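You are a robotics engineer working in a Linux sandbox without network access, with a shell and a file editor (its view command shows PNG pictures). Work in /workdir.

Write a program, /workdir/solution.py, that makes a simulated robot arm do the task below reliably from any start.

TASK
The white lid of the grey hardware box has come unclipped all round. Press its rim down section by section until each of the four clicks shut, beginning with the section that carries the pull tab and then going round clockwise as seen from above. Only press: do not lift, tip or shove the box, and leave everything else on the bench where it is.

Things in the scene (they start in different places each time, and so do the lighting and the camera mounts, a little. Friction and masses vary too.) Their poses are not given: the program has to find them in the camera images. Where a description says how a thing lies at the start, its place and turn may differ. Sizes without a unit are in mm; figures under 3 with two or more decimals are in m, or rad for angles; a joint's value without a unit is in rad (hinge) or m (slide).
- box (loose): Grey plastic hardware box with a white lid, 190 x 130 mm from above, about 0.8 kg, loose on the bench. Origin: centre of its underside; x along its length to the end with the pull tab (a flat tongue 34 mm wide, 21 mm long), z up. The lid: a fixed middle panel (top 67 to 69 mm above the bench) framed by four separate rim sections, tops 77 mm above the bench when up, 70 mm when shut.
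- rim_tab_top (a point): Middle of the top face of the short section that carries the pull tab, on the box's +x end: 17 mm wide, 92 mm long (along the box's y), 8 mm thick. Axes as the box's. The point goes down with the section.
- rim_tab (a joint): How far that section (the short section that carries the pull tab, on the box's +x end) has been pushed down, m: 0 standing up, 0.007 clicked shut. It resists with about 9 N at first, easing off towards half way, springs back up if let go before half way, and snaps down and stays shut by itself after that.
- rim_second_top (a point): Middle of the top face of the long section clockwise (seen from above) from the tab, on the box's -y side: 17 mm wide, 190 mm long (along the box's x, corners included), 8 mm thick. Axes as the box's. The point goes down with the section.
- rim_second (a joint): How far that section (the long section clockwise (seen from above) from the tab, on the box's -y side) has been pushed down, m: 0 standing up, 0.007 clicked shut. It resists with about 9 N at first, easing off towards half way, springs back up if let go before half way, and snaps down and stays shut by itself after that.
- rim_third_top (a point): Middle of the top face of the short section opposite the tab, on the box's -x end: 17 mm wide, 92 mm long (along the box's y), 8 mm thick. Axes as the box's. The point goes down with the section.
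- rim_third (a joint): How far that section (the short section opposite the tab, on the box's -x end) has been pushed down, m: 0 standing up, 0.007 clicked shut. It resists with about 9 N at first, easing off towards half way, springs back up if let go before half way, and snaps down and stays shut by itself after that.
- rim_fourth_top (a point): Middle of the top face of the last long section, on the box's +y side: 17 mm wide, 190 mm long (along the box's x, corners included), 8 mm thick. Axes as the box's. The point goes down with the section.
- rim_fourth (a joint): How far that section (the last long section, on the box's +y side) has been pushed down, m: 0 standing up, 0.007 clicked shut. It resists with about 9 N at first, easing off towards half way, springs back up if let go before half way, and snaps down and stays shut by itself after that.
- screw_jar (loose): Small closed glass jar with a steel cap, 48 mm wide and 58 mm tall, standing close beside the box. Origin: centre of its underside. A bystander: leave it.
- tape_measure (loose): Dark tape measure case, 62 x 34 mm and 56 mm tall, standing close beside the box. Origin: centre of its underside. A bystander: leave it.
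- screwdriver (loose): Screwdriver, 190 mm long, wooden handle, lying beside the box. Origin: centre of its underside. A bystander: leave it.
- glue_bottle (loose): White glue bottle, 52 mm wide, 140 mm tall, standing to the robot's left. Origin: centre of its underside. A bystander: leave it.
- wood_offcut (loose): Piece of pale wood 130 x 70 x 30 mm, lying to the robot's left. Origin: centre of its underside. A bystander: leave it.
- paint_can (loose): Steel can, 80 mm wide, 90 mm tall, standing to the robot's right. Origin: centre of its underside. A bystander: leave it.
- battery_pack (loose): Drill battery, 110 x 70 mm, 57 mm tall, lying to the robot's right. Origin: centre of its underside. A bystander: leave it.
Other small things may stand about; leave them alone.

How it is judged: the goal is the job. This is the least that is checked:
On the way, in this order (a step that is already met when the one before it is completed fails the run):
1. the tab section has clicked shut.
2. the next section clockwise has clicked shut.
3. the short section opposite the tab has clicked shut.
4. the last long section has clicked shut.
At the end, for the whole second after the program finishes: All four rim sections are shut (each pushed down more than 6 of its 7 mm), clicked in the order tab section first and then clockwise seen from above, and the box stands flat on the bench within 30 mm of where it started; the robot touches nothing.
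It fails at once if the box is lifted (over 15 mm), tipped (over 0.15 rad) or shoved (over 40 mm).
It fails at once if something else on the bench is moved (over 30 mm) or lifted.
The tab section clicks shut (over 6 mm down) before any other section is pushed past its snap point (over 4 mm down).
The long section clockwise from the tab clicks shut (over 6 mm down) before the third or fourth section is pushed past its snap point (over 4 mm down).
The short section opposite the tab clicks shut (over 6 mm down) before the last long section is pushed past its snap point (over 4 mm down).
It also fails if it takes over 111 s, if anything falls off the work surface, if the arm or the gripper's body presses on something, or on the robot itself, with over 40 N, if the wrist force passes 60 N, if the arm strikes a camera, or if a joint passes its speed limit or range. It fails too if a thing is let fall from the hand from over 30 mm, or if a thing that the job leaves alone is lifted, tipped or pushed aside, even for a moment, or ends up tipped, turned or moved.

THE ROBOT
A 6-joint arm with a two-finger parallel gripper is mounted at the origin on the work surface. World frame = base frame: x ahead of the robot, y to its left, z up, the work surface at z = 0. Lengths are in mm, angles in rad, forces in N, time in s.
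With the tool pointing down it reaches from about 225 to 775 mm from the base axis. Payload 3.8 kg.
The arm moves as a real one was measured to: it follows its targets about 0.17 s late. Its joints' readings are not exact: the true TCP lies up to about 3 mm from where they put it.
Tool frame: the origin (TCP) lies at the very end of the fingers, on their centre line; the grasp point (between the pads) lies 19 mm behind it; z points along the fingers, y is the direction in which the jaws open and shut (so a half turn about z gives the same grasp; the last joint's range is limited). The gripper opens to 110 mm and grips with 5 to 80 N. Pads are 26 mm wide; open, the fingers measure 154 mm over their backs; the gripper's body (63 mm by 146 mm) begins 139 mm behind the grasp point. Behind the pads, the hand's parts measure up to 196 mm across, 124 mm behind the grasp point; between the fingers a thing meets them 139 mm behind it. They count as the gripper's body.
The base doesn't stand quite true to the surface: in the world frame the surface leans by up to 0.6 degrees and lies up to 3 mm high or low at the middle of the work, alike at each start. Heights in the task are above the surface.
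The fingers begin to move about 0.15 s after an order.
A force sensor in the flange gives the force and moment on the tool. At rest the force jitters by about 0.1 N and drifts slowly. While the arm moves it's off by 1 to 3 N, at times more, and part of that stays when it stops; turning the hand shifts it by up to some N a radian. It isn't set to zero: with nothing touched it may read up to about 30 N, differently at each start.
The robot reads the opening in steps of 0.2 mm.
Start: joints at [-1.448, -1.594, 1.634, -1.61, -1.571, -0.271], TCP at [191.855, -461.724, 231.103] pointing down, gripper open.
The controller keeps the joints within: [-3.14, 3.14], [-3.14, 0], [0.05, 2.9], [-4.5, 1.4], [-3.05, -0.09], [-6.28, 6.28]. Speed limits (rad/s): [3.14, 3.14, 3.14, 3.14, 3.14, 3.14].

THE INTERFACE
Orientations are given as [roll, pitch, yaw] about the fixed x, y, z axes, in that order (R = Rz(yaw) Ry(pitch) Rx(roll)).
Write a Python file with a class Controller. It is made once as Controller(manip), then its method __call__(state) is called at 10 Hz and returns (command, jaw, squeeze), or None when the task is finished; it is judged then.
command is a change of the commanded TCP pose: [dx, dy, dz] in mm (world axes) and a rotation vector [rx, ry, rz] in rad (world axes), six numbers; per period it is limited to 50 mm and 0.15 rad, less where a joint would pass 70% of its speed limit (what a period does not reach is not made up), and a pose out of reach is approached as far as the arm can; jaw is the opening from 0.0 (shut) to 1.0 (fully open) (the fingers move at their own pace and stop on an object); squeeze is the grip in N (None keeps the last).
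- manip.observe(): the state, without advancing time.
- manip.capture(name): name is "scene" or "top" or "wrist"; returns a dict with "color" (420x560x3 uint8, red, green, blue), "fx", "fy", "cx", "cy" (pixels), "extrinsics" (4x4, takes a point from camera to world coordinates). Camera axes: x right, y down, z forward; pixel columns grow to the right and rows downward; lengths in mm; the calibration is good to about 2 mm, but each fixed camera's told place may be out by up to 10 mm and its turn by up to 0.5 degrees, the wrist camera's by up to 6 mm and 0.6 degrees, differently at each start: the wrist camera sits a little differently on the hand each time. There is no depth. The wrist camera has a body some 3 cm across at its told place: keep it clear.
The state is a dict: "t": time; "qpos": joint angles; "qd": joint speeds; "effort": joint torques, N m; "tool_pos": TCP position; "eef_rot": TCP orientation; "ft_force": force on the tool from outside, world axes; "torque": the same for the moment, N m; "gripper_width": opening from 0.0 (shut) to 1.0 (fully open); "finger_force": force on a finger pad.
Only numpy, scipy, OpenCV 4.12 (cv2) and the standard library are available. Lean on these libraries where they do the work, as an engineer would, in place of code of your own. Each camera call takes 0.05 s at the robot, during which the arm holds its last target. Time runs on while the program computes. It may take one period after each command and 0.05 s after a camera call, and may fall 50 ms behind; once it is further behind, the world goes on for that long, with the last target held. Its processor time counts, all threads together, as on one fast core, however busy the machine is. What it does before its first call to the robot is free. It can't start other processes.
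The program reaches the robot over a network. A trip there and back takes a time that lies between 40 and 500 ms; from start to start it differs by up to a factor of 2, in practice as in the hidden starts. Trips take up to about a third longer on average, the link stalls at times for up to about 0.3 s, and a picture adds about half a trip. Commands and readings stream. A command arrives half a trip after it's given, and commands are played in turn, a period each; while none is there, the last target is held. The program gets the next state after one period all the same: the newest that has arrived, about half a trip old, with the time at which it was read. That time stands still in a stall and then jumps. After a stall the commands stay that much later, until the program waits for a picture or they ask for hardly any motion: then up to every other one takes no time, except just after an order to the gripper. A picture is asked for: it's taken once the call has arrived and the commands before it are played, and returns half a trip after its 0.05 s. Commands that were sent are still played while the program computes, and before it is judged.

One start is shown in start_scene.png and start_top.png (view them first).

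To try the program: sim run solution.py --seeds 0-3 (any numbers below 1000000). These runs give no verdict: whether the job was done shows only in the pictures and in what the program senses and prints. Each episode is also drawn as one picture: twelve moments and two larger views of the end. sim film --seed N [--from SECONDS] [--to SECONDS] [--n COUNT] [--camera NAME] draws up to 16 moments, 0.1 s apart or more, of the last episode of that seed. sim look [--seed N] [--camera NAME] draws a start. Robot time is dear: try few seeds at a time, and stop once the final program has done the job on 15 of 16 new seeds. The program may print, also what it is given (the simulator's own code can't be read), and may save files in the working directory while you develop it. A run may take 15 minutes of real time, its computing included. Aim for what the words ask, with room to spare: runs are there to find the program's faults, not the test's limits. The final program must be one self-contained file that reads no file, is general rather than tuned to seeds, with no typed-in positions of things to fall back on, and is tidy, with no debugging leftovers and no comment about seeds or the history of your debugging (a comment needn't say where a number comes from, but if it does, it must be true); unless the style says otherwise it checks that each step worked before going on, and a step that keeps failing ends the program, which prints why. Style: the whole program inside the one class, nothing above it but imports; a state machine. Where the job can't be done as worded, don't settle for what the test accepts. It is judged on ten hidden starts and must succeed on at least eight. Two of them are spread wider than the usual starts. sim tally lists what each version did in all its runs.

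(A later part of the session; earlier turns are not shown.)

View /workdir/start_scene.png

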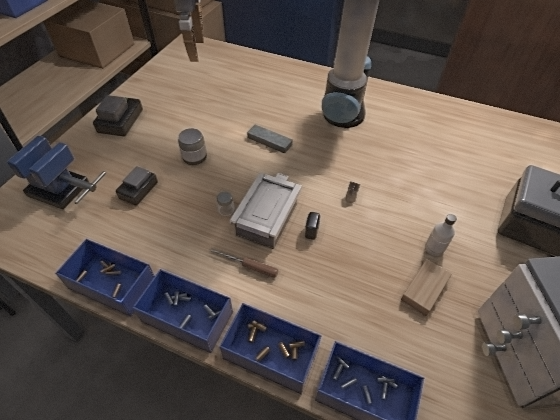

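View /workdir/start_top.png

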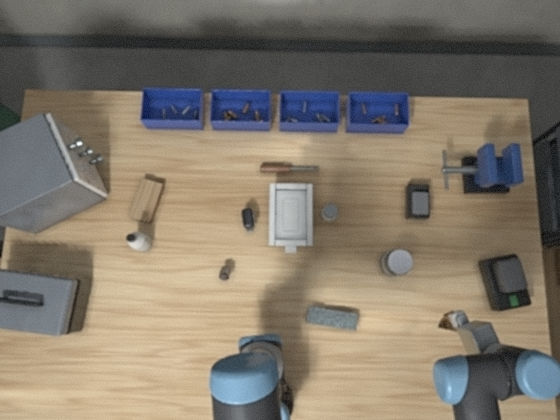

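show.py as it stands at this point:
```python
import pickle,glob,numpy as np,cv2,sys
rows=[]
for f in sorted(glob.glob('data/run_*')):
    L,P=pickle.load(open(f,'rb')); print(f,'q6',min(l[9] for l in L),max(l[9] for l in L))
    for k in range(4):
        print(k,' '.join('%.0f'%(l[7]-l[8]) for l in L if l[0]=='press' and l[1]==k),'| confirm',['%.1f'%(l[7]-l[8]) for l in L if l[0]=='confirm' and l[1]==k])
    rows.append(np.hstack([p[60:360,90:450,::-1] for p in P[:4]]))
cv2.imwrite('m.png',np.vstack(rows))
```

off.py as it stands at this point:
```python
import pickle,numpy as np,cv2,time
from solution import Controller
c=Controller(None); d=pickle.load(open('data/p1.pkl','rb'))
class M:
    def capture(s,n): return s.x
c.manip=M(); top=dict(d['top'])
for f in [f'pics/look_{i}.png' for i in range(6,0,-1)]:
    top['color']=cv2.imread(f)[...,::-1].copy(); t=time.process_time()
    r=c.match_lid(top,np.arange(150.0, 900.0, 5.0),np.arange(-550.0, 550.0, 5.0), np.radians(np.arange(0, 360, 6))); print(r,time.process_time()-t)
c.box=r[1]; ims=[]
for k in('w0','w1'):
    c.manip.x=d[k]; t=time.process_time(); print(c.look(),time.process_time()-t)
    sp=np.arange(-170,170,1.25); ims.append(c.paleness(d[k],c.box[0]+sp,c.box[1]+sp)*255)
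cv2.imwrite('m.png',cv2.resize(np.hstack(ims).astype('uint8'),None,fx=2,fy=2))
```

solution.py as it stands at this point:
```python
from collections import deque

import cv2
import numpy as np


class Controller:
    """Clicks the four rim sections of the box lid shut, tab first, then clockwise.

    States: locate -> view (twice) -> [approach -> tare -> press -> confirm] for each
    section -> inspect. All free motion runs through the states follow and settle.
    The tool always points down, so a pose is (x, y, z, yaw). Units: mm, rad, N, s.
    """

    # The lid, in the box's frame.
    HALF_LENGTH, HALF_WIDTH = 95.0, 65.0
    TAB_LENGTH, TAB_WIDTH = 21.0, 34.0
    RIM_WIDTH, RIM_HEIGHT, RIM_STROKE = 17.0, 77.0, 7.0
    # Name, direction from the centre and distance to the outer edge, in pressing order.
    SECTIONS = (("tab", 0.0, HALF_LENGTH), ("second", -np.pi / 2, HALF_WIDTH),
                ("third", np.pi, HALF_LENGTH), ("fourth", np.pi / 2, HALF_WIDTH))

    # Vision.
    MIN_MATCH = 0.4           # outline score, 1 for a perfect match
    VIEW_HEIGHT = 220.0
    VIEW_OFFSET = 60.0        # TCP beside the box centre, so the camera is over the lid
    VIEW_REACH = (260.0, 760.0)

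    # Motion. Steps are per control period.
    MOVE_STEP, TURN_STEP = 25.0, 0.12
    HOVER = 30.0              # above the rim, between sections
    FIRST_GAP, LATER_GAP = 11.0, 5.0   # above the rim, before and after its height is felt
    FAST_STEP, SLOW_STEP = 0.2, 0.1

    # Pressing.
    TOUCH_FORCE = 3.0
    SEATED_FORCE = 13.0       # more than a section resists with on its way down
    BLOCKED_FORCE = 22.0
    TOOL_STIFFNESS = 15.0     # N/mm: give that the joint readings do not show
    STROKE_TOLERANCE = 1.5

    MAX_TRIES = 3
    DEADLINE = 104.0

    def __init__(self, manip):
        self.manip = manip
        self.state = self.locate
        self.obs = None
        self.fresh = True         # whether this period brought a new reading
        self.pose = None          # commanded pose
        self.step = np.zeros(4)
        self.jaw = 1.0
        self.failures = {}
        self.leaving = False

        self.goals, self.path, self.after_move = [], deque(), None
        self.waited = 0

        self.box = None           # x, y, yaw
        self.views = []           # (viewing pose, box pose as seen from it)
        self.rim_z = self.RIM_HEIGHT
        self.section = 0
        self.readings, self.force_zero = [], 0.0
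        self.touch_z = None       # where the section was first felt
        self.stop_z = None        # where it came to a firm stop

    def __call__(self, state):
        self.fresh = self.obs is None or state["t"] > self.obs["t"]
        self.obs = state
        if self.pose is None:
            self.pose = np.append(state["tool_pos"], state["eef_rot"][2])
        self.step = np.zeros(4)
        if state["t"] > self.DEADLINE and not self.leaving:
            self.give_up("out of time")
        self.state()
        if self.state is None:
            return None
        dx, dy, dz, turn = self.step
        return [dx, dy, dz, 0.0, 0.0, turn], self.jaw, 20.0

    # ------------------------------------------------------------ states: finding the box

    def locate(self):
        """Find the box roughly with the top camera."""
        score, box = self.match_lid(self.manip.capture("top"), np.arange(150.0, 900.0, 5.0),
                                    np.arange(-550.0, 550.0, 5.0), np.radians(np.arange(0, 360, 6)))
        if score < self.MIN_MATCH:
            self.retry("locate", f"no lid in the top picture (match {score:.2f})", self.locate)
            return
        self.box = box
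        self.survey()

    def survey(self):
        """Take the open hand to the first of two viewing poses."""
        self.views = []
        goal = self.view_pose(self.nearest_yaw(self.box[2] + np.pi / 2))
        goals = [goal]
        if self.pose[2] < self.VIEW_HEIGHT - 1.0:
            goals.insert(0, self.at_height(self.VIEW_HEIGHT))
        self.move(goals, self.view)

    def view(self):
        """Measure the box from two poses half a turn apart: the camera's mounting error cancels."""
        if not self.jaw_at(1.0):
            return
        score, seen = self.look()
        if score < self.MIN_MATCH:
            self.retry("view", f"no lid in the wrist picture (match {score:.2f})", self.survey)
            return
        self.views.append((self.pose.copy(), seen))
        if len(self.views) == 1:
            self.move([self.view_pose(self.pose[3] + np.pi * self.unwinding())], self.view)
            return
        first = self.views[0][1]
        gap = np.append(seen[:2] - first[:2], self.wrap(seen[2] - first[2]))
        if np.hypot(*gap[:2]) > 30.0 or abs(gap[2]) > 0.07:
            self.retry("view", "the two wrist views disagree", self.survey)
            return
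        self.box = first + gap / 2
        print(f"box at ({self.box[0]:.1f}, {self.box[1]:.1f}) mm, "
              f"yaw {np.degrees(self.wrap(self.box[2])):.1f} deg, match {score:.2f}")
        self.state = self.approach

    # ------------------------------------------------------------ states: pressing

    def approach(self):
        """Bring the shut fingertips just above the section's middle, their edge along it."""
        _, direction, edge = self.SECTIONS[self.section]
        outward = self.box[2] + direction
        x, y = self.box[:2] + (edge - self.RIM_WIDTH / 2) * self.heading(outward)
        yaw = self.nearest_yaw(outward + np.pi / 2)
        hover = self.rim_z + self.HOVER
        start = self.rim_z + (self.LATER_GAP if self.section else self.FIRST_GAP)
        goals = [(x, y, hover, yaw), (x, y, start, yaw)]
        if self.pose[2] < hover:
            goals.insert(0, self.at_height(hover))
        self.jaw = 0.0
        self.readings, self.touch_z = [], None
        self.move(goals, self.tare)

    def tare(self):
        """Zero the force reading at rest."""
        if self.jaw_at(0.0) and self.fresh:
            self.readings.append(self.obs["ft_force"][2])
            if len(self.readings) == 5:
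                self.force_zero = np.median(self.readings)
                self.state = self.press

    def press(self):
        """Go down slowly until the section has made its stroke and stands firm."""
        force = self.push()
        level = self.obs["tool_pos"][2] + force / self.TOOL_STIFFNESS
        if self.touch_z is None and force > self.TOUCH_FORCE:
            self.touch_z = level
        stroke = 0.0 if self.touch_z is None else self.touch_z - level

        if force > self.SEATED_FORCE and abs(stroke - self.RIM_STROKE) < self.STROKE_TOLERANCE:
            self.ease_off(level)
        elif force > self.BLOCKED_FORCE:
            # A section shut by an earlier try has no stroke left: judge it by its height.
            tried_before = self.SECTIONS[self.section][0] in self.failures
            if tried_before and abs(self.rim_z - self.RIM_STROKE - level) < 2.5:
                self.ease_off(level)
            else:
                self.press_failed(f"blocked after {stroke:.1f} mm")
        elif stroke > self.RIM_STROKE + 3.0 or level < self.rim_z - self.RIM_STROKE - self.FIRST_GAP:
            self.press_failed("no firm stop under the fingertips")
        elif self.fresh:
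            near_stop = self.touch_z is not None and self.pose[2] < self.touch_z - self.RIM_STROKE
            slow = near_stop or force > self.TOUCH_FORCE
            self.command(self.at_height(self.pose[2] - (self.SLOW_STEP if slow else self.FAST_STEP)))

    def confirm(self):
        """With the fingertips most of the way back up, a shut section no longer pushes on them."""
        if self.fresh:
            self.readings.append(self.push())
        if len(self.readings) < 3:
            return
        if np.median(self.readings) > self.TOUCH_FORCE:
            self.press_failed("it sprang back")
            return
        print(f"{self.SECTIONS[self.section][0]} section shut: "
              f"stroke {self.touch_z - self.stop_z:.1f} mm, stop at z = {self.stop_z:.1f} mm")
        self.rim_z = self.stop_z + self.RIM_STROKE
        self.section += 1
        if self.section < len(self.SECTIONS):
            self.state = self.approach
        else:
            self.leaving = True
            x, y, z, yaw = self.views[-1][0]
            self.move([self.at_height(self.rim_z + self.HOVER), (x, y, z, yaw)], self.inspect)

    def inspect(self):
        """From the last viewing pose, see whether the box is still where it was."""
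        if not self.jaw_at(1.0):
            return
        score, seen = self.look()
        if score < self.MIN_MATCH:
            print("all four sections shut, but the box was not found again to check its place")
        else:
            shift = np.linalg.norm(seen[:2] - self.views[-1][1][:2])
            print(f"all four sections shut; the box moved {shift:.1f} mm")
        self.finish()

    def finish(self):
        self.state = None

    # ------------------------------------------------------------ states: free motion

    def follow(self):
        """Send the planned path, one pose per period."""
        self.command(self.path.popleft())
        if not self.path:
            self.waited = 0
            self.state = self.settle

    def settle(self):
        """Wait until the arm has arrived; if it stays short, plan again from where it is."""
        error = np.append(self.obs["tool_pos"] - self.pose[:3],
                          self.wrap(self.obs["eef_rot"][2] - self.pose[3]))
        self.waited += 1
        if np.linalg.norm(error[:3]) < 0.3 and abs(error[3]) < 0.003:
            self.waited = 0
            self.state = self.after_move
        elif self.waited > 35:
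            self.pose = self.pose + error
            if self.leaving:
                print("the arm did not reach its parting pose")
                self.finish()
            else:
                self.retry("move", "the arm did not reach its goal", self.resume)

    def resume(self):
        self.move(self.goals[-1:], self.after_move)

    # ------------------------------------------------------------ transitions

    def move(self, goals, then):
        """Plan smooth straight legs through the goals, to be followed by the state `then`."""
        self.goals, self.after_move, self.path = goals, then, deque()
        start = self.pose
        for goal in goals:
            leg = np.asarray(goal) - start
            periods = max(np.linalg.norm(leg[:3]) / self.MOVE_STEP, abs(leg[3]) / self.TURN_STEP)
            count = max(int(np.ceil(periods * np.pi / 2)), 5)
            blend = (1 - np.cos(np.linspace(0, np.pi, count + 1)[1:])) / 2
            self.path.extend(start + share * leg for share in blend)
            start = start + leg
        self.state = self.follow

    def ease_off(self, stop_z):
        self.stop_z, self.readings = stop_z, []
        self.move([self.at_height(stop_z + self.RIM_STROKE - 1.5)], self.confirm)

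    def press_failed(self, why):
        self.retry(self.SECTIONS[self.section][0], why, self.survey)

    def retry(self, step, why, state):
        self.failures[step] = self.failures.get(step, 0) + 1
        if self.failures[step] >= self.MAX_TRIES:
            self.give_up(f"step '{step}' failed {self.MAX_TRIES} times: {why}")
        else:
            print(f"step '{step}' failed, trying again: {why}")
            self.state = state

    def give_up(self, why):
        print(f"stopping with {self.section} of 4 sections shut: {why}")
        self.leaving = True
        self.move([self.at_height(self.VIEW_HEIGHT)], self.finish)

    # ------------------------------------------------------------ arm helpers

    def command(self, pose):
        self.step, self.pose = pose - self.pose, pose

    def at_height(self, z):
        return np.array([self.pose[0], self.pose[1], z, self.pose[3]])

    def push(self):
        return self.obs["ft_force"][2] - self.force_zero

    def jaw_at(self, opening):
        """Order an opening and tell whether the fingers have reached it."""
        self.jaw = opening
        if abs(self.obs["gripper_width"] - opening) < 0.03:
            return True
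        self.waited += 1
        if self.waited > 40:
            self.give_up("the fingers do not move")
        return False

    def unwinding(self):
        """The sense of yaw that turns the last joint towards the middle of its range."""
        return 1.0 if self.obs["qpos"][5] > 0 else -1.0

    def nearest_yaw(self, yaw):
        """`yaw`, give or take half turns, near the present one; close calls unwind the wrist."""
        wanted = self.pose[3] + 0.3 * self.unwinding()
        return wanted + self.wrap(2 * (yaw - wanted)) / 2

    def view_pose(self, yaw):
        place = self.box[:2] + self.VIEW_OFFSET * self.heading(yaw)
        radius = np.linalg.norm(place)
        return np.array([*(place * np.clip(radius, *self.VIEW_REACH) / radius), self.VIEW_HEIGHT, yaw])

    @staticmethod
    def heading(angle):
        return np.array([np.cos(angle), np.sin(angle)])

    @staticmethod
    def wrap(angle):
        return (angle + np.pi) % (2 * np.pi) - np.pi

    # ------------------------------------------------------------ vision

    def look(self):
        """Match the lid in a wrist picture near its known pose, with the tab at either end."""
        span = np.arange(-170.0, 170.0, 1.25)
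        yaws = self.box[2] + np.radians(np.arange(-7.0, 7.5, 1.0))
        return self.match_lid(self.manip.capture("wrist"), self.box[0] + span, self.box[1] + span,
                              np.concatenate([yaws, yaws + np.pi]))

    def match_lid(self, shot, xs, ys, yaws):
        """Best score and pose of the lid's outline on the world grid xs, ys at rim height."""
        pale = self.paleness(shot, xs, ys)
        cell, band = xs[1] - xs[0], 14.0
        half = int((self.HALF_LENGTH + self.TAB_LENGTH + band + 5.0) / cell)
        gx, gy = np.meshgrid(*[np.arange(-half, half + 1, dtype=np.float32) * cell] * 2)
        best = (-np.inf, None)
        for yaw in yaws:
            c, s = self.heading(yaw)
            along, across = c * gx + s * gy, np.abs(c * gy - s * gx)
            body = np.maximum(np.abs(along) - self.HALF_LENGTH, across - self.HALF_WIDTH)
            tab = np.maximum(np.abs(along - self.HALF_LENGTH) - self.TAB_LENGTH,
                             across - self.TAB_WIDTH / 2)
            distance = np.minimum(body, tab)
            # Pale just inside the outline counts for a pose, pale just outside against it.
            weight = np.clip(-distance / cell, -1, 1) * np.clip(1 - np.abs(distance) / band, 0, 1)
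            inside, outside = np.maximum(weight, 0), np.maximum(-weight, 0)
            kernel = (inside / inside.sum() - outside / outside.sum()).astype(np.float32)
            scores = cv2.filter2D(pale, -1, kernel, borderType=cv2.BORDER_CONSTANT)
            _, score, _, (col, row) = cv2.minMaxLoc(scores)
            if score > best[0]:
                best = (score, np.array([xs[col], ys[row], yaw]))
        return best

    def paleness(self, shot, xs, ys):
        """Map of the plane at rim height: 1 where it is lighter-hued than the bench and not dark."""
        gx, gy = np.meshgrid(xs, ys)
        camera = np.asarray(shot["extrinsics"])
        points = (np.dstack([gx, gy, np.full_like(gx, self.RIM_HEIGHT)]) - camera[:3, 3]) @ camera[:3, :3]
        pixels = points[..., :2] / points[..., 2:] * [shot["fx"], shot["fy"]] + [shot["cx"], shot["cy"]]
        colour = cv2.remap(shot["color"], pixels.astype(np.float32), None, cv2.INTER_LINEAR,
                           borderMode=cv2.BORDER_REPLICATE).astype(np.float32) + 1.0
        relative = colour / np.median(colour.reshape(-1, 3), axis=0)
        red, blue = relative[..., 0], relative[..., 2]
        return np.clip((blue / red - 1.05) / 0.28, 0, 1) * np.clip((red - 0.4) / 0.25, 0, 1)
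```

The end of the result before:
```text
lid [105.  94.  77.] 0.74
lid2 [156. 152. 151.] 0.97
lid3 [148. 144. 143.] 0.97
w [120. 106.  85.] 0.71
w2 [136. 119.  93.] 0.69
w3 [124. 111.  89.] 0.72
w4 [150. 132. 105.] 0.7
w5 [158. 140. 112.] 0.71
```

```bash
cd /workdir; cp solution.py old.py; python3 - <<'E'
s=open('solution.py').read()
def rep(a,b):
    global s
    assert s.count(a)==1,a
    s=s.replace(a,b)
i=s.index('        colour = cv2.remap')
s=s[:i]+'''        colour = cv2.remap(shot["color"], pixels.astype(np.float32), None, cv2.INTER_LINEAR)
        red, blue = colour[..., 0] + np.float32(1), colour[..., 2] + np.float32(1)
        lit = red > 20    # leaves out what lies beyond the picture
        if not lit.any():
            return np.zeros_like(red)
        # Blue over red is high on the lid and low on the wood, in light and in shade alike.
        hue = blue / red
        hue /= np.percentile(hue[lit], 40)
        brightness = red / np.median(red[lit])
        return np.clip((hue - 1.05) / 0.25, 0, 1) * np.clip((brightness - 0.35) / 0.25, 0, 1)
'''
rep("1 where it is lighter-hued than the bench and not dark","1 where it is greyer than the bench and not dark")
rep("HOVER = 30.0 ","HOVER = 22.0 ")
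rep("11.0, 5.0   #","9.0, 4.0    #")
rep("FAST_STEP, SLOW_STEP = 0.2, 0.1","FAST_STEP, SLOW_STEP = 0.22, 0.13")
rep("TOUCH_FORCE = 3.0","TOUCH_FORCE = 4.0")
rep("MOVE_STEP, TURN_STEP = 25.0, 0.12","MOVE_STEP, TURN_STEP = 28.0, 0.14")
rep("slow = near_stop or force > self.TOUCH_FORCE","slow = near_stop or force > self.SEATED_FORCE")
rep("self.pose[2] < self.touch_z - self.RIM_STROKE\n","self.pose[2] < self.touch_z - self.RIM_STROKE - 0.5\n")
rep("DEADLINE = 104.0","DEADLINE = 105.0\n    INSPECT_TIME = 8.0")
rep('''            self.state = self.approach
        else:
            self.leaving = True
            x, y, z, yaw = self.views[-1][0]
            self.move([self.at_height(self.rim_z + self.HOVER), (x, y, z, yaw)], self.inspect)
''','''            self.state = self.approach
            return
        self.leaving = True
        clear = self.at_height(self.rim_z + self.HOVER)
        if self.obs["t"] < self.DEADLINE - self.INSPECT_TIME:
            self.move([clear, self.views[-1][0]], self.inspect)
        else:
            print("all four sections shut; no time left to check the box's place")
            self.move([clear], self.finish)
''')
open('solution.py','w').write(s)
E
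cat > wrap.txt <<'E'

import pickle
Base=Controller
class Controller(Base):
    def __init__(s,m):
        super().__init__(m); s.log=[]; s.pics=[]
    def match_lid(s,*a):
        r=super().match_lid(*a); s.pics.append((a,r)); print('  match %.2f'%r[0],r[1].round(2)); return r
    def __call__(s,st):
        n=s.state.__name__; k=s.section
        r=super().__call__(st)
        s.log.append((n,k,st['t'],s.pose[2],st['tool_pos'][2],*st['ft_force'],s.force_zero,st['qpos'][5]))
        if r is None: pickle.dump((s.log,s.pics),open('data/run_%d_%d.pkl'%tuple(s.box[:2]),'wb'))
        return r
E
mkdir -p data/old; mv data/run_* data/old; python3 off.py; cat solution.py wrap.txt > dev.py; sim run dev.py --seeds 4,6,7,8
cat > show.py <<'E'
import pickle,glob,numpy as np,cv2,sys,old,solution
rows=[]; c=solution.Controller(None); o=old.Controller(None)
for f in sorted(glob.glob('data/run_*')):
    L,P=pickle.load(open(f,'rb')); print(f,'q6',min(l[9] for l in L),max(l[9] for l in L), 'old',[round(o.match_lid(*a)[0],2) for a,r in P])
    for k in range(4):
        print(k,' '.join('%.0f'%abs(l[7]-l[8]) for l in L if l[0]=='press' and l[1]==k))
    rows.append(np.hstack([x for a,r in P[1:3] for x in (cv2.resize(a[0]['color'][...,::-1],(400,300)),cv2.cvtColor(cv2.resize((c.paleness(*a[:3])*255).astype('uint8'),(300,300)),8))]))
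cv2.imwrite('m.png',np.vstack(rows))
E
python3 show.py
```

View /workdir/m.png

```text
(0.7393466234207153, array([ 5.55000000e+02, -1.10000000e+02,  1.04719755e-01])) 0.929479534
(0.7529261708259583, array([455.        , 175.        ,   4.39822972])) 0.897154537
(0.7772590517997742, array([615.        , 110.        ,   2.19911486])) 0.8985350369999998
(0.760716438293457, array([ 620.        , -120.        ,    0.73303829])) 0.6984297439999998
(0.8079833388328552, array([605.       ,  55.       ,   6.0737458])) 0.6671990220000001
(0.8339857459068298, array([520.        ,  25.        ,   3.56047167])) 0.7174151690000006
(0.9034190773963928, array([531.25      ,  18.75      ,   3.59537826])) 1.0487474180000005
(0.9279051423072815, array([523.75      ,   8.75      ,   3.59537826])) 1.033299565
seed 4: ran (76.69 s, 1.31 s of it while the program computed)
  peaks (forces smoothed over 0.04 s; joint_speed as a share of its limit): {'wrist_N': 22.37, 'joint_speed': 0.47}
  printed:
      match 0.74 [605.  115.    2.3]
      match 0.84 [613.75 116.25   2.37]
      match 0.85 [612.5  118.75   2.37]
    box at (613.1, 117.5) mm, yaw 136.0 deg, match 0.85
    tab section shut: stroke 7.1 mm, stop at z = 68.0 mm
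    second section shut: stroke 7.1 mm, stop at z = 67.4 mm
    third section shut: stroke 7.1 mm, stop at z = 67.1 mm
    fourth section shut: stroke 7.1 mm, stop at z = 67.7 mm
      match 0.70 [610.62 120.     2.37]
    all four sections shut; the box moved 2.3 mm
seed 6: ran (70.71 s, 1.19 s of it while the program computed)
  peaks (forces smoothed over 0.04 s; joint_speed as a share of its limit): {'wrist_N': 21.58, 'joint_speed': 0.47}
  printed:
      match 0.83 [ 5.70e+02 -1.35e+02  2.10e-01]
      match 0.95 [ 5.7375e+02 -1.2875e+02  2.1000e-01]
      match 0.95 [ 5.7500e+02 -1.3125e+02  2.1000e-01]
    box at (574.4, -130.0) mm, yaw 12.0 deg, match 0.95
    tab section shut: stroke 7.1 mm, stop at z = 67.0 mm
    second section shut: stroke 7.1 mm, stop at z = 67.2 mm
    third section shut: stroke 7.1 mm, stop at z = 67.9 mm
    fourth section shut: stroke 7.1 mm, stop at z = 67.5 mm
      match 0.89 [ 5.7562e+02 -1.3125e+02  2.1000e-01]
    all four sections shut; the box moved 0.6 mm
seed 7: ran (73.54 s, 1.44 s of it while the program computed)
  peaks (forces smoothed over 0.04 s; joint_speed as a share of its limit): {'wrist_N': 21.36, 'joint_speed': 0.47}
  printed:
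      match 0.73 [525.   185.     1.88]
      match 0.96 [527.5  186.25   1.85]
      match 0.95 [522.5  188.75   1.85]
    box at (525.0, 187.5) mm, yaw 106.0 deg, match 0.95
    tab section shut: stroke 7.1 mm, stop at z = 68.4 mm
    second section shut: stroke 7.1 mm, stop at z = 67.8 mm
    third section shut: stroke 7.0 mm, stop at z = 67.9 mm
    fourth section shut: stroke 6.5 mm, stop at z = 68.5 mm
      match 0.87 [523.75 188.75   1.85]
    all four sections shut; the box moved 1.2 mm
seed 8: ran (74.5 s, 1.43 s of it while the program computed)
  peaks (forces smoothed over 0.04 s; joint_speed as a share of its limit): {'wrist_N': 22.89, 'joint_speed': 0.48}
  printed:
      match 0.79 [530.  110.    2.2]
      match 0.95 [530.   120.     2.23]
      match 0.91 [526.25 118.75   2.23]
    box at (528.1, 119.4) mm, yaw 128.0 deg, match 0.91
    tab section shut: stroke 7.0 mm, stop at z = 68.5 mm
    second section shut: stroke 7.1 mm, stop at z = 67.8 mm
    third section shut: stroke 7.1 mm, stop at z = 67.6 mm
    fourth section shut: stroke 7.0 mm, stop at z = 68.3 mm
      match 0.78 [525.62 119.38   2.23]
    all four sections shut; the box moved 0.9 mm
seed 4 drawn, picture: /workdir/pics/film_10_4.png
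seed 6 drawn, picture: /workdir/pics/film_10_6.png
seed 7 drawn, picture: /workdir/pics/film_10_7.png
seed 8 drawn, picture: /workdir/pics/film_10_8.png
4 run
data/run_525_187.pkl q6 -0.333576 2.944776 old [0.74, 0.95, 0.95, 0.85]
0 0 0 0 0 0 0 0 0 0 0 0 0 0 0 0 0 0 0 0 0 0 0 0 0 0 0 0 0 0 0 0 0 1 0 1 1 1 1 1 1 0 0 0 0 0 0 0 0 0 0 0 0 1 0 0 1 4 6 7 8 9 10 2 3 5 5 6 7 0 0 0 0 0 0 1 0 1 1 1 1 1 1 1 1 1 1 0 1 3 3 5 6 7 8 9 10 11 13 13
1 0 0 0 0 0 0 0 0 0 0 0 0 0 0 0 0 0 0 0 0 0 0 0 1 0 0 0 1 2 3 5 1 0 1 2 3 5 6 7 8 0 0 1 0 0 0 0 0 0 0 0 0 0 0 0 0 0 0 0 0 2 3 4 4 5 6 7 8 9 10 11 11 13 14
2 0 0 0 0 0 0 0 0 0 0 0 0 0 0 0 0 0 1 0 0 0 0 0 0 1 2 3 4 5 6 7 9 0 0 1 1 2 3 4 5 5 6 0 0 0 0 1 0 0 1 0 0 1 1 0 1 1 3 4 5 6 7 8 9 10 11 12 13 14
3 0 0 0 0 0 0 0 0 1 0 1 1 1 1 1 1 1 1 1 0 1 1 1 2 3 3 3 4 5 6 7 8 9 0 0 0 1 1 0 0 0 0 0 1 0 0 0 0 1 0 1 1 1 1 0 1 2 3 4 6 7 9 9 13 14
data/run_528_119.pkl q6 -0.807036 2.532696 old [0.65, 0.85, 0.82, 0.71]
0 0 0 0 0 0 0 0 0 0 1 0 0 0 0 0 0 0 0 0 0 0 0 0 0 0 0 0 0 0 0 0 0 0 0 1 0 0 1 0 0 0 0 0 0 0 0 0 0 0 0 0 0 0 0 0 0 2 3 5 7 9 3 4 5 6 7 9 0 0 1 0 0 0 1 0 0 0 0 0 0 0 0 0 0 0 0 1 0 1 3 5 6 7 7 8 9 11 11 13 14
1 0 0 0 0 0 0 0 0 0 0 0 0 0 0 0 0 0 0 0 1 1 1 0 1 0 0 1 0 1 2 4 4 5 7 8 9 1 0 0 0 0 0 1 2 3 5 4 1 1 0 0 1 0 1 0 0 0 0 0 0 1 2 3 4 5 6 7 8 9 10 11 12 12 13 14
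2 0 0 0 0 0 0 0 0 0 0 0 0 0 0 0 0 0 0 0 0 1 1 0 0 0 0 0 3 4 5 7 7 8 2 2 3 4 5 6 7 7 0 0 0 1 0 1 1 0 0 0 0 0 0 0 0 0 0 1 2 4 4 5 6 6 8 9 10 11 12 12 13
3 0 0 0 0 0 0 0 0 0 0 0 0 0 0 0 0 1 0 0 0 0 1 2 3 4 5 6 7 8 9 0 0 0 0 1 3 3 4 5 1 1 1 1 1 1 1 0 1 1 1 1 1 1 1 2 3 5 6 8 9 10 11 12 14
data/run_574_-130.pkl q6 -2.32134 0.984888 old [0.8, 0.93, 0.79, 0.7]
0 0 0 0 0 0 0 0 0 0 0 1 1 1 1 1 1 0 1 0 0 0 0 0 0 0 1 0 0 0 0 0 0 0 0 0 0 1 0 0 0 0 0 0 0 1 0 0 0 0 0 0 0 0 0 0 1 0 1 0 1 1 1 1 1 4 6 7 8 9 9 10 10 0 0 1 0 1 1 0 0 0 0 0 1 0 0 0 0 0 0 0 0 0 0 2 2 4 5 5 6 6 7 8 9 10 10 11 12 13
1 0 0 0 0 0 0 0 0 1 0 1 1 1 1 1 0 0 0 0 0 0 1 1 1 3 4 5 7 7 9 9 0 0 0 1 0 0 0 0 0 1 2 2 1 1 1 1 1 1 1 1 1 1 1 1 1 2 3 4 4 6 7 7 9 10 11 11 12 13 14
2 0 0 0 0 0 0 0 0 0 0 1 0 1 0 0 0 0 0 0 0 0 0 1 4 4 7 9 2 0 0 0 0 1 2 3 5 5 4 1 0 1 1 0 0 0 0 0 0 0 1 0 0 1 0 1 2 4 5 6 7 8 8 10 11 12 12 14
3 0 0 0 0 0 0 0 1 1 1 0 0 0 0 0 0 0 1 0 0 0 0 0 0 0 0 2 4 6 3 3 3 4 6 7 8 8 9 0 0 0 0 0 0 0 0 0 0 1 0 0 0 0 0 0 0 0 1 3 3 4 5 7 8 9 9 10 11 12 13
data/run_613_117.pkl q6 -0.917076 2.440992 old [0.74, 0.51, 0.49, 0.46]
0 0 0 0 0 0 0 0 0 0 0 0 0 0 0 0 0 0 0 1 0 0 0 0 0 0 0 0 0 0 0 0 0 0 0 0 0 1 0 0 0 0 0 0 0 0 0 0 0 0 0 0 0 1 1 1 0 0 1 3 3 4 4 5 6 6 8 3 5 5 6 0 1 0 0 0 0 0 0 0 0 0 0 0 0 0 0 0 1 0 0 1 3 4 6 6 7 8 9 10 10 11 13 14
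1 0 0 0 0 0 0 0 0 0 0 0 0 0 0 0 0 0 0 0 1 1 1 0 0 0 0 1 1 2 3 3 4 2 3 3 5 5 6 7 8 0 0 0 0 0 1 0 0 0 0 0 0 1 1 0 1 0 0 0 0 1 3 4 5 5 6 7 7 8 9 10 10 11 12 13 14
2 0 0 0 0 0 0 0 0 0 0 0 0 0 0 1 0 0 0 0 0 0 0 0 0 0 1 0 1 2 4 5 6 9 3 4 4 5 6 7 1 1 1 0 1 0 1 0 0 0 0 0 1 0 0 0 0 0 0 0 1 3 3 4 5 6 6 7 8 8 9 11 11 12 13
3 0 0 0 0 0 0 0 0 0 0 0 0 0 0 0 0 0 0 0 0 0 1 1 2 3 5 4 4 5 5 7 8 8 1 1 1 2 3 4 1 0 0 0 0 0 0 0 0 0 0 0 0 1 0 0 0 2 3 4 5 5 7 8 9 10 11 12 13 14
```

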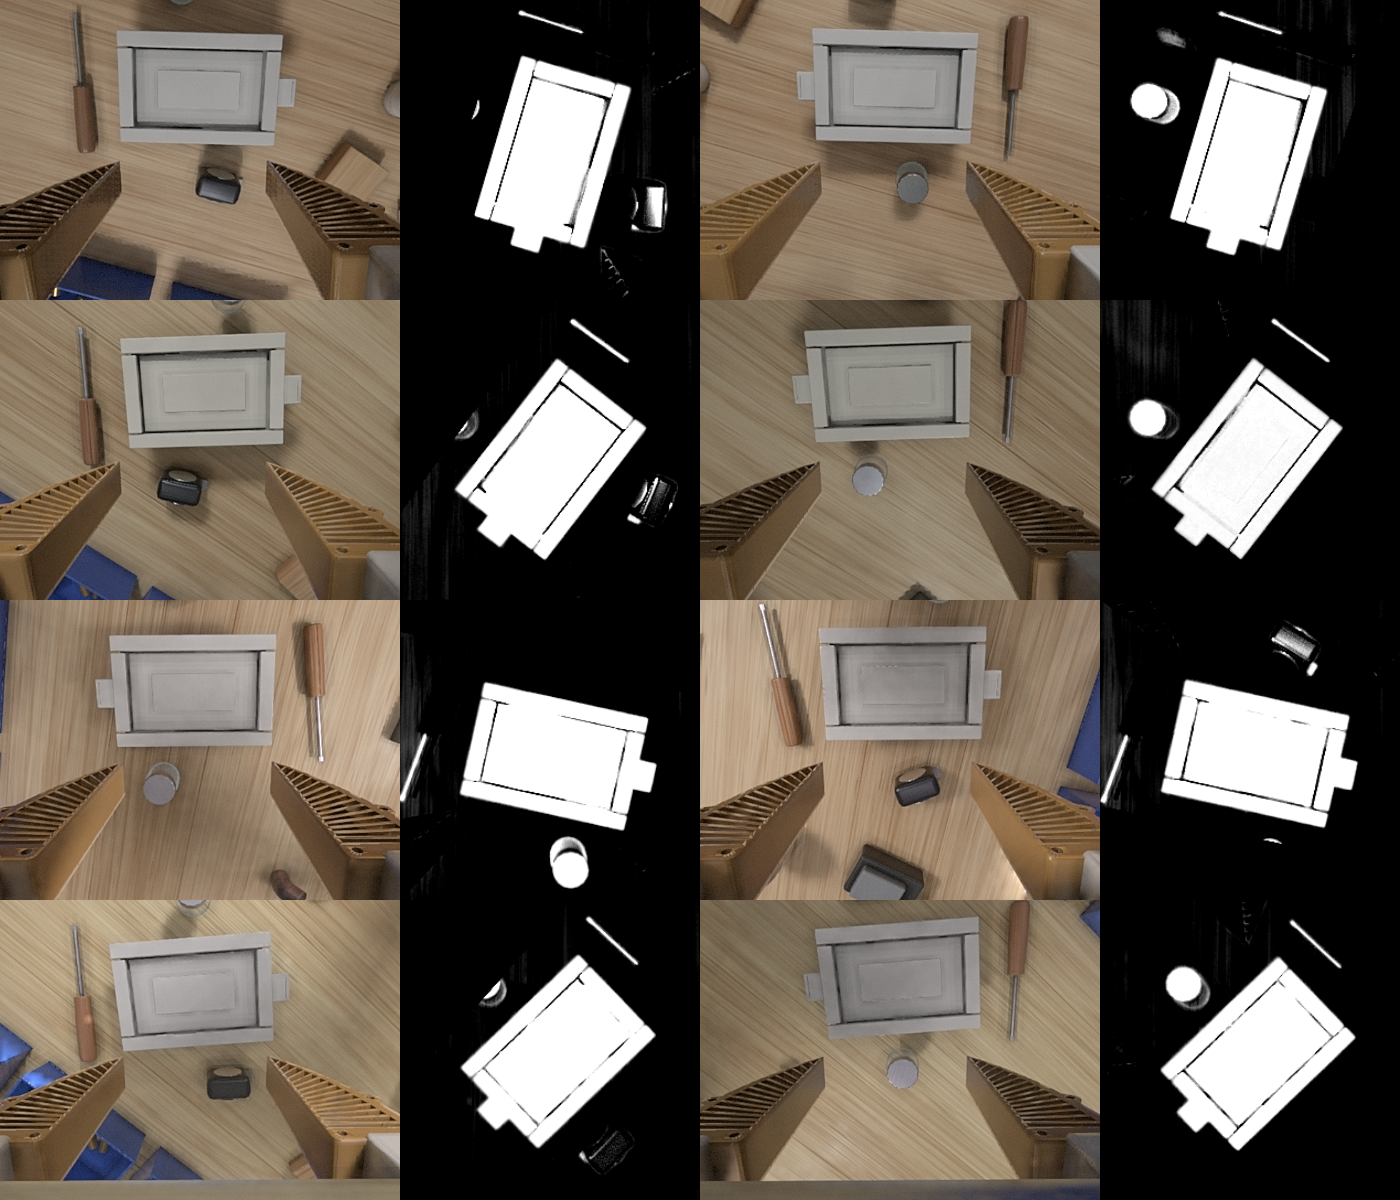

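```bash
cd /workdir; cat solution.py - > dev.py <<'E'

Base=Controller
class Controller(Base):
    def press(s):
        # fault: pretend the first touch of the second section was missed
        if s.section==1 and 'second' not in s.failures and s.touch_z is not None and s.obs['tool_pos'][2]<s.touch_z-4 and not hasattr(s,'hit'):
            s.hit=1; s.touch_z=None
        super().press()
E
sim run dev.py --seeds 9
```

```bash
cd /workdir; for s in $(seq 20 49); do sim look --seed $s --camera top; done | awk '{print $2}' > looks.txt; python3 - <<'E'
import pickle,numpy as np,cv2
from solution import Controller
c=Controller(None); top=dict(pickle.load(open('data/p1.pkl','rb'))['top']); T=[]
for f in open('looks.txt').read().split():
    im=cv2.imread(f); top['color']=im[...,::-1].copy()
    s,b=c.match_lid(top,np.arange(150.0, 900.0, 5.0),np.arange(-550.0, 550.0, 5.0), np.radians(np.arange(0, 360, 6))); print('%.2f'%s,b.round(1),end='; ')
    E=top['extrinsics']
    for d,col in((0,(0,0,255)),(106,(0,255,0))):
        p=(np.r_[b[:2]+d*c.heading(b[2]),77]-E[:3,3])@E[:3,:3]; cv2.circle(im,(int(p[0]/p[2]*top['fx']+top['cx']),int(p[1]/p[2]*top['fy']+top['cy'])),2,col,-1)
    T.append(im[110:310,130:430])
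cv2.imwrite('m.png',np.vstack([np.hstack(T[i:i+5]) for i in range(0,30,5)]))
E
```

View /workdir/m.png

```text
seed 9: ran (93.87 s, 1.78 s of it while the program computed)
  peaks (forces smoothed over 0.04 s; joint_speed as a share of its limit): {'wrist_N': 32.93, 'joint_speed': 0.49}
  printed:
    box at (522.5, -236.2) mm, yaw -29.0 deg, match 0.91
    tab section shut: stroke 7.1 mm, stop at z = 67.1 mm
    step 'second' failed, trying again: blocked after -0.1 mm
    box at (521.9, -235.0) mm, yaw -30.0 deg, match 0.85
    second section shut: stroke -0.1 mm, stop at z = 67.7 mm
    third section shut: stroke 7.0 mm, stop at z = 68.1 mm
    fourth section shut: stroke 7.1 mm, stop at z = 67.5 mm
    all four sections shut; the box moved 1.4 mm
seed 9 drawn, picture: /workdir/pics/film_11_9.png
1 run
```

```text
0.77 [ 460.  -130.     4.5]; 0.81 [490. -45.   1.]; 0.73 [660.  25.   1.]; 0.76 [6.05e+02 6.50e+01 5.00e-01]; 0.75 [595.   -5.    4.8]; 0.74 [ 580.  -100.     3.8]; 0.80 [595.  -70.    1.7]; 0.75 [520.  -65.    2.2]; 0.84 [585.   75.    1.3]; 0.71 [645.   85.    4.6]; 0.85 [ 510. -100.    0.]; 0.75 [615.  -60.    0.7]; 0.73 [525.  155.    5.3]; 0.70 [555.  -40.    6.1]; 0.82 [595.   65.    1.8]; 0.71 [505.  -85.    2.8]; 0.71 [490.   80.    1.6]; 0.77 [500.    0.    5.2]; 0.79 [ 490.  -185.     5.1]; 0.79 [650.   85.    0.8]; 0.85 [535. -65.   0.]; 0.72 [590. 105.   6.]; 0.81 [565.   25.    3.1]; 0.71 [ 610.  -100.     6.2]; 0.76 [610.  -35.    1.8]; 0.77 [555. -20.   1.]; 0.78 [ 580.  -220.     4.4]; 0.75 [615.   65.    4.2]; 0.75 [515. 110.   2.]; 0.73 [625.  110.    1.5];
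```

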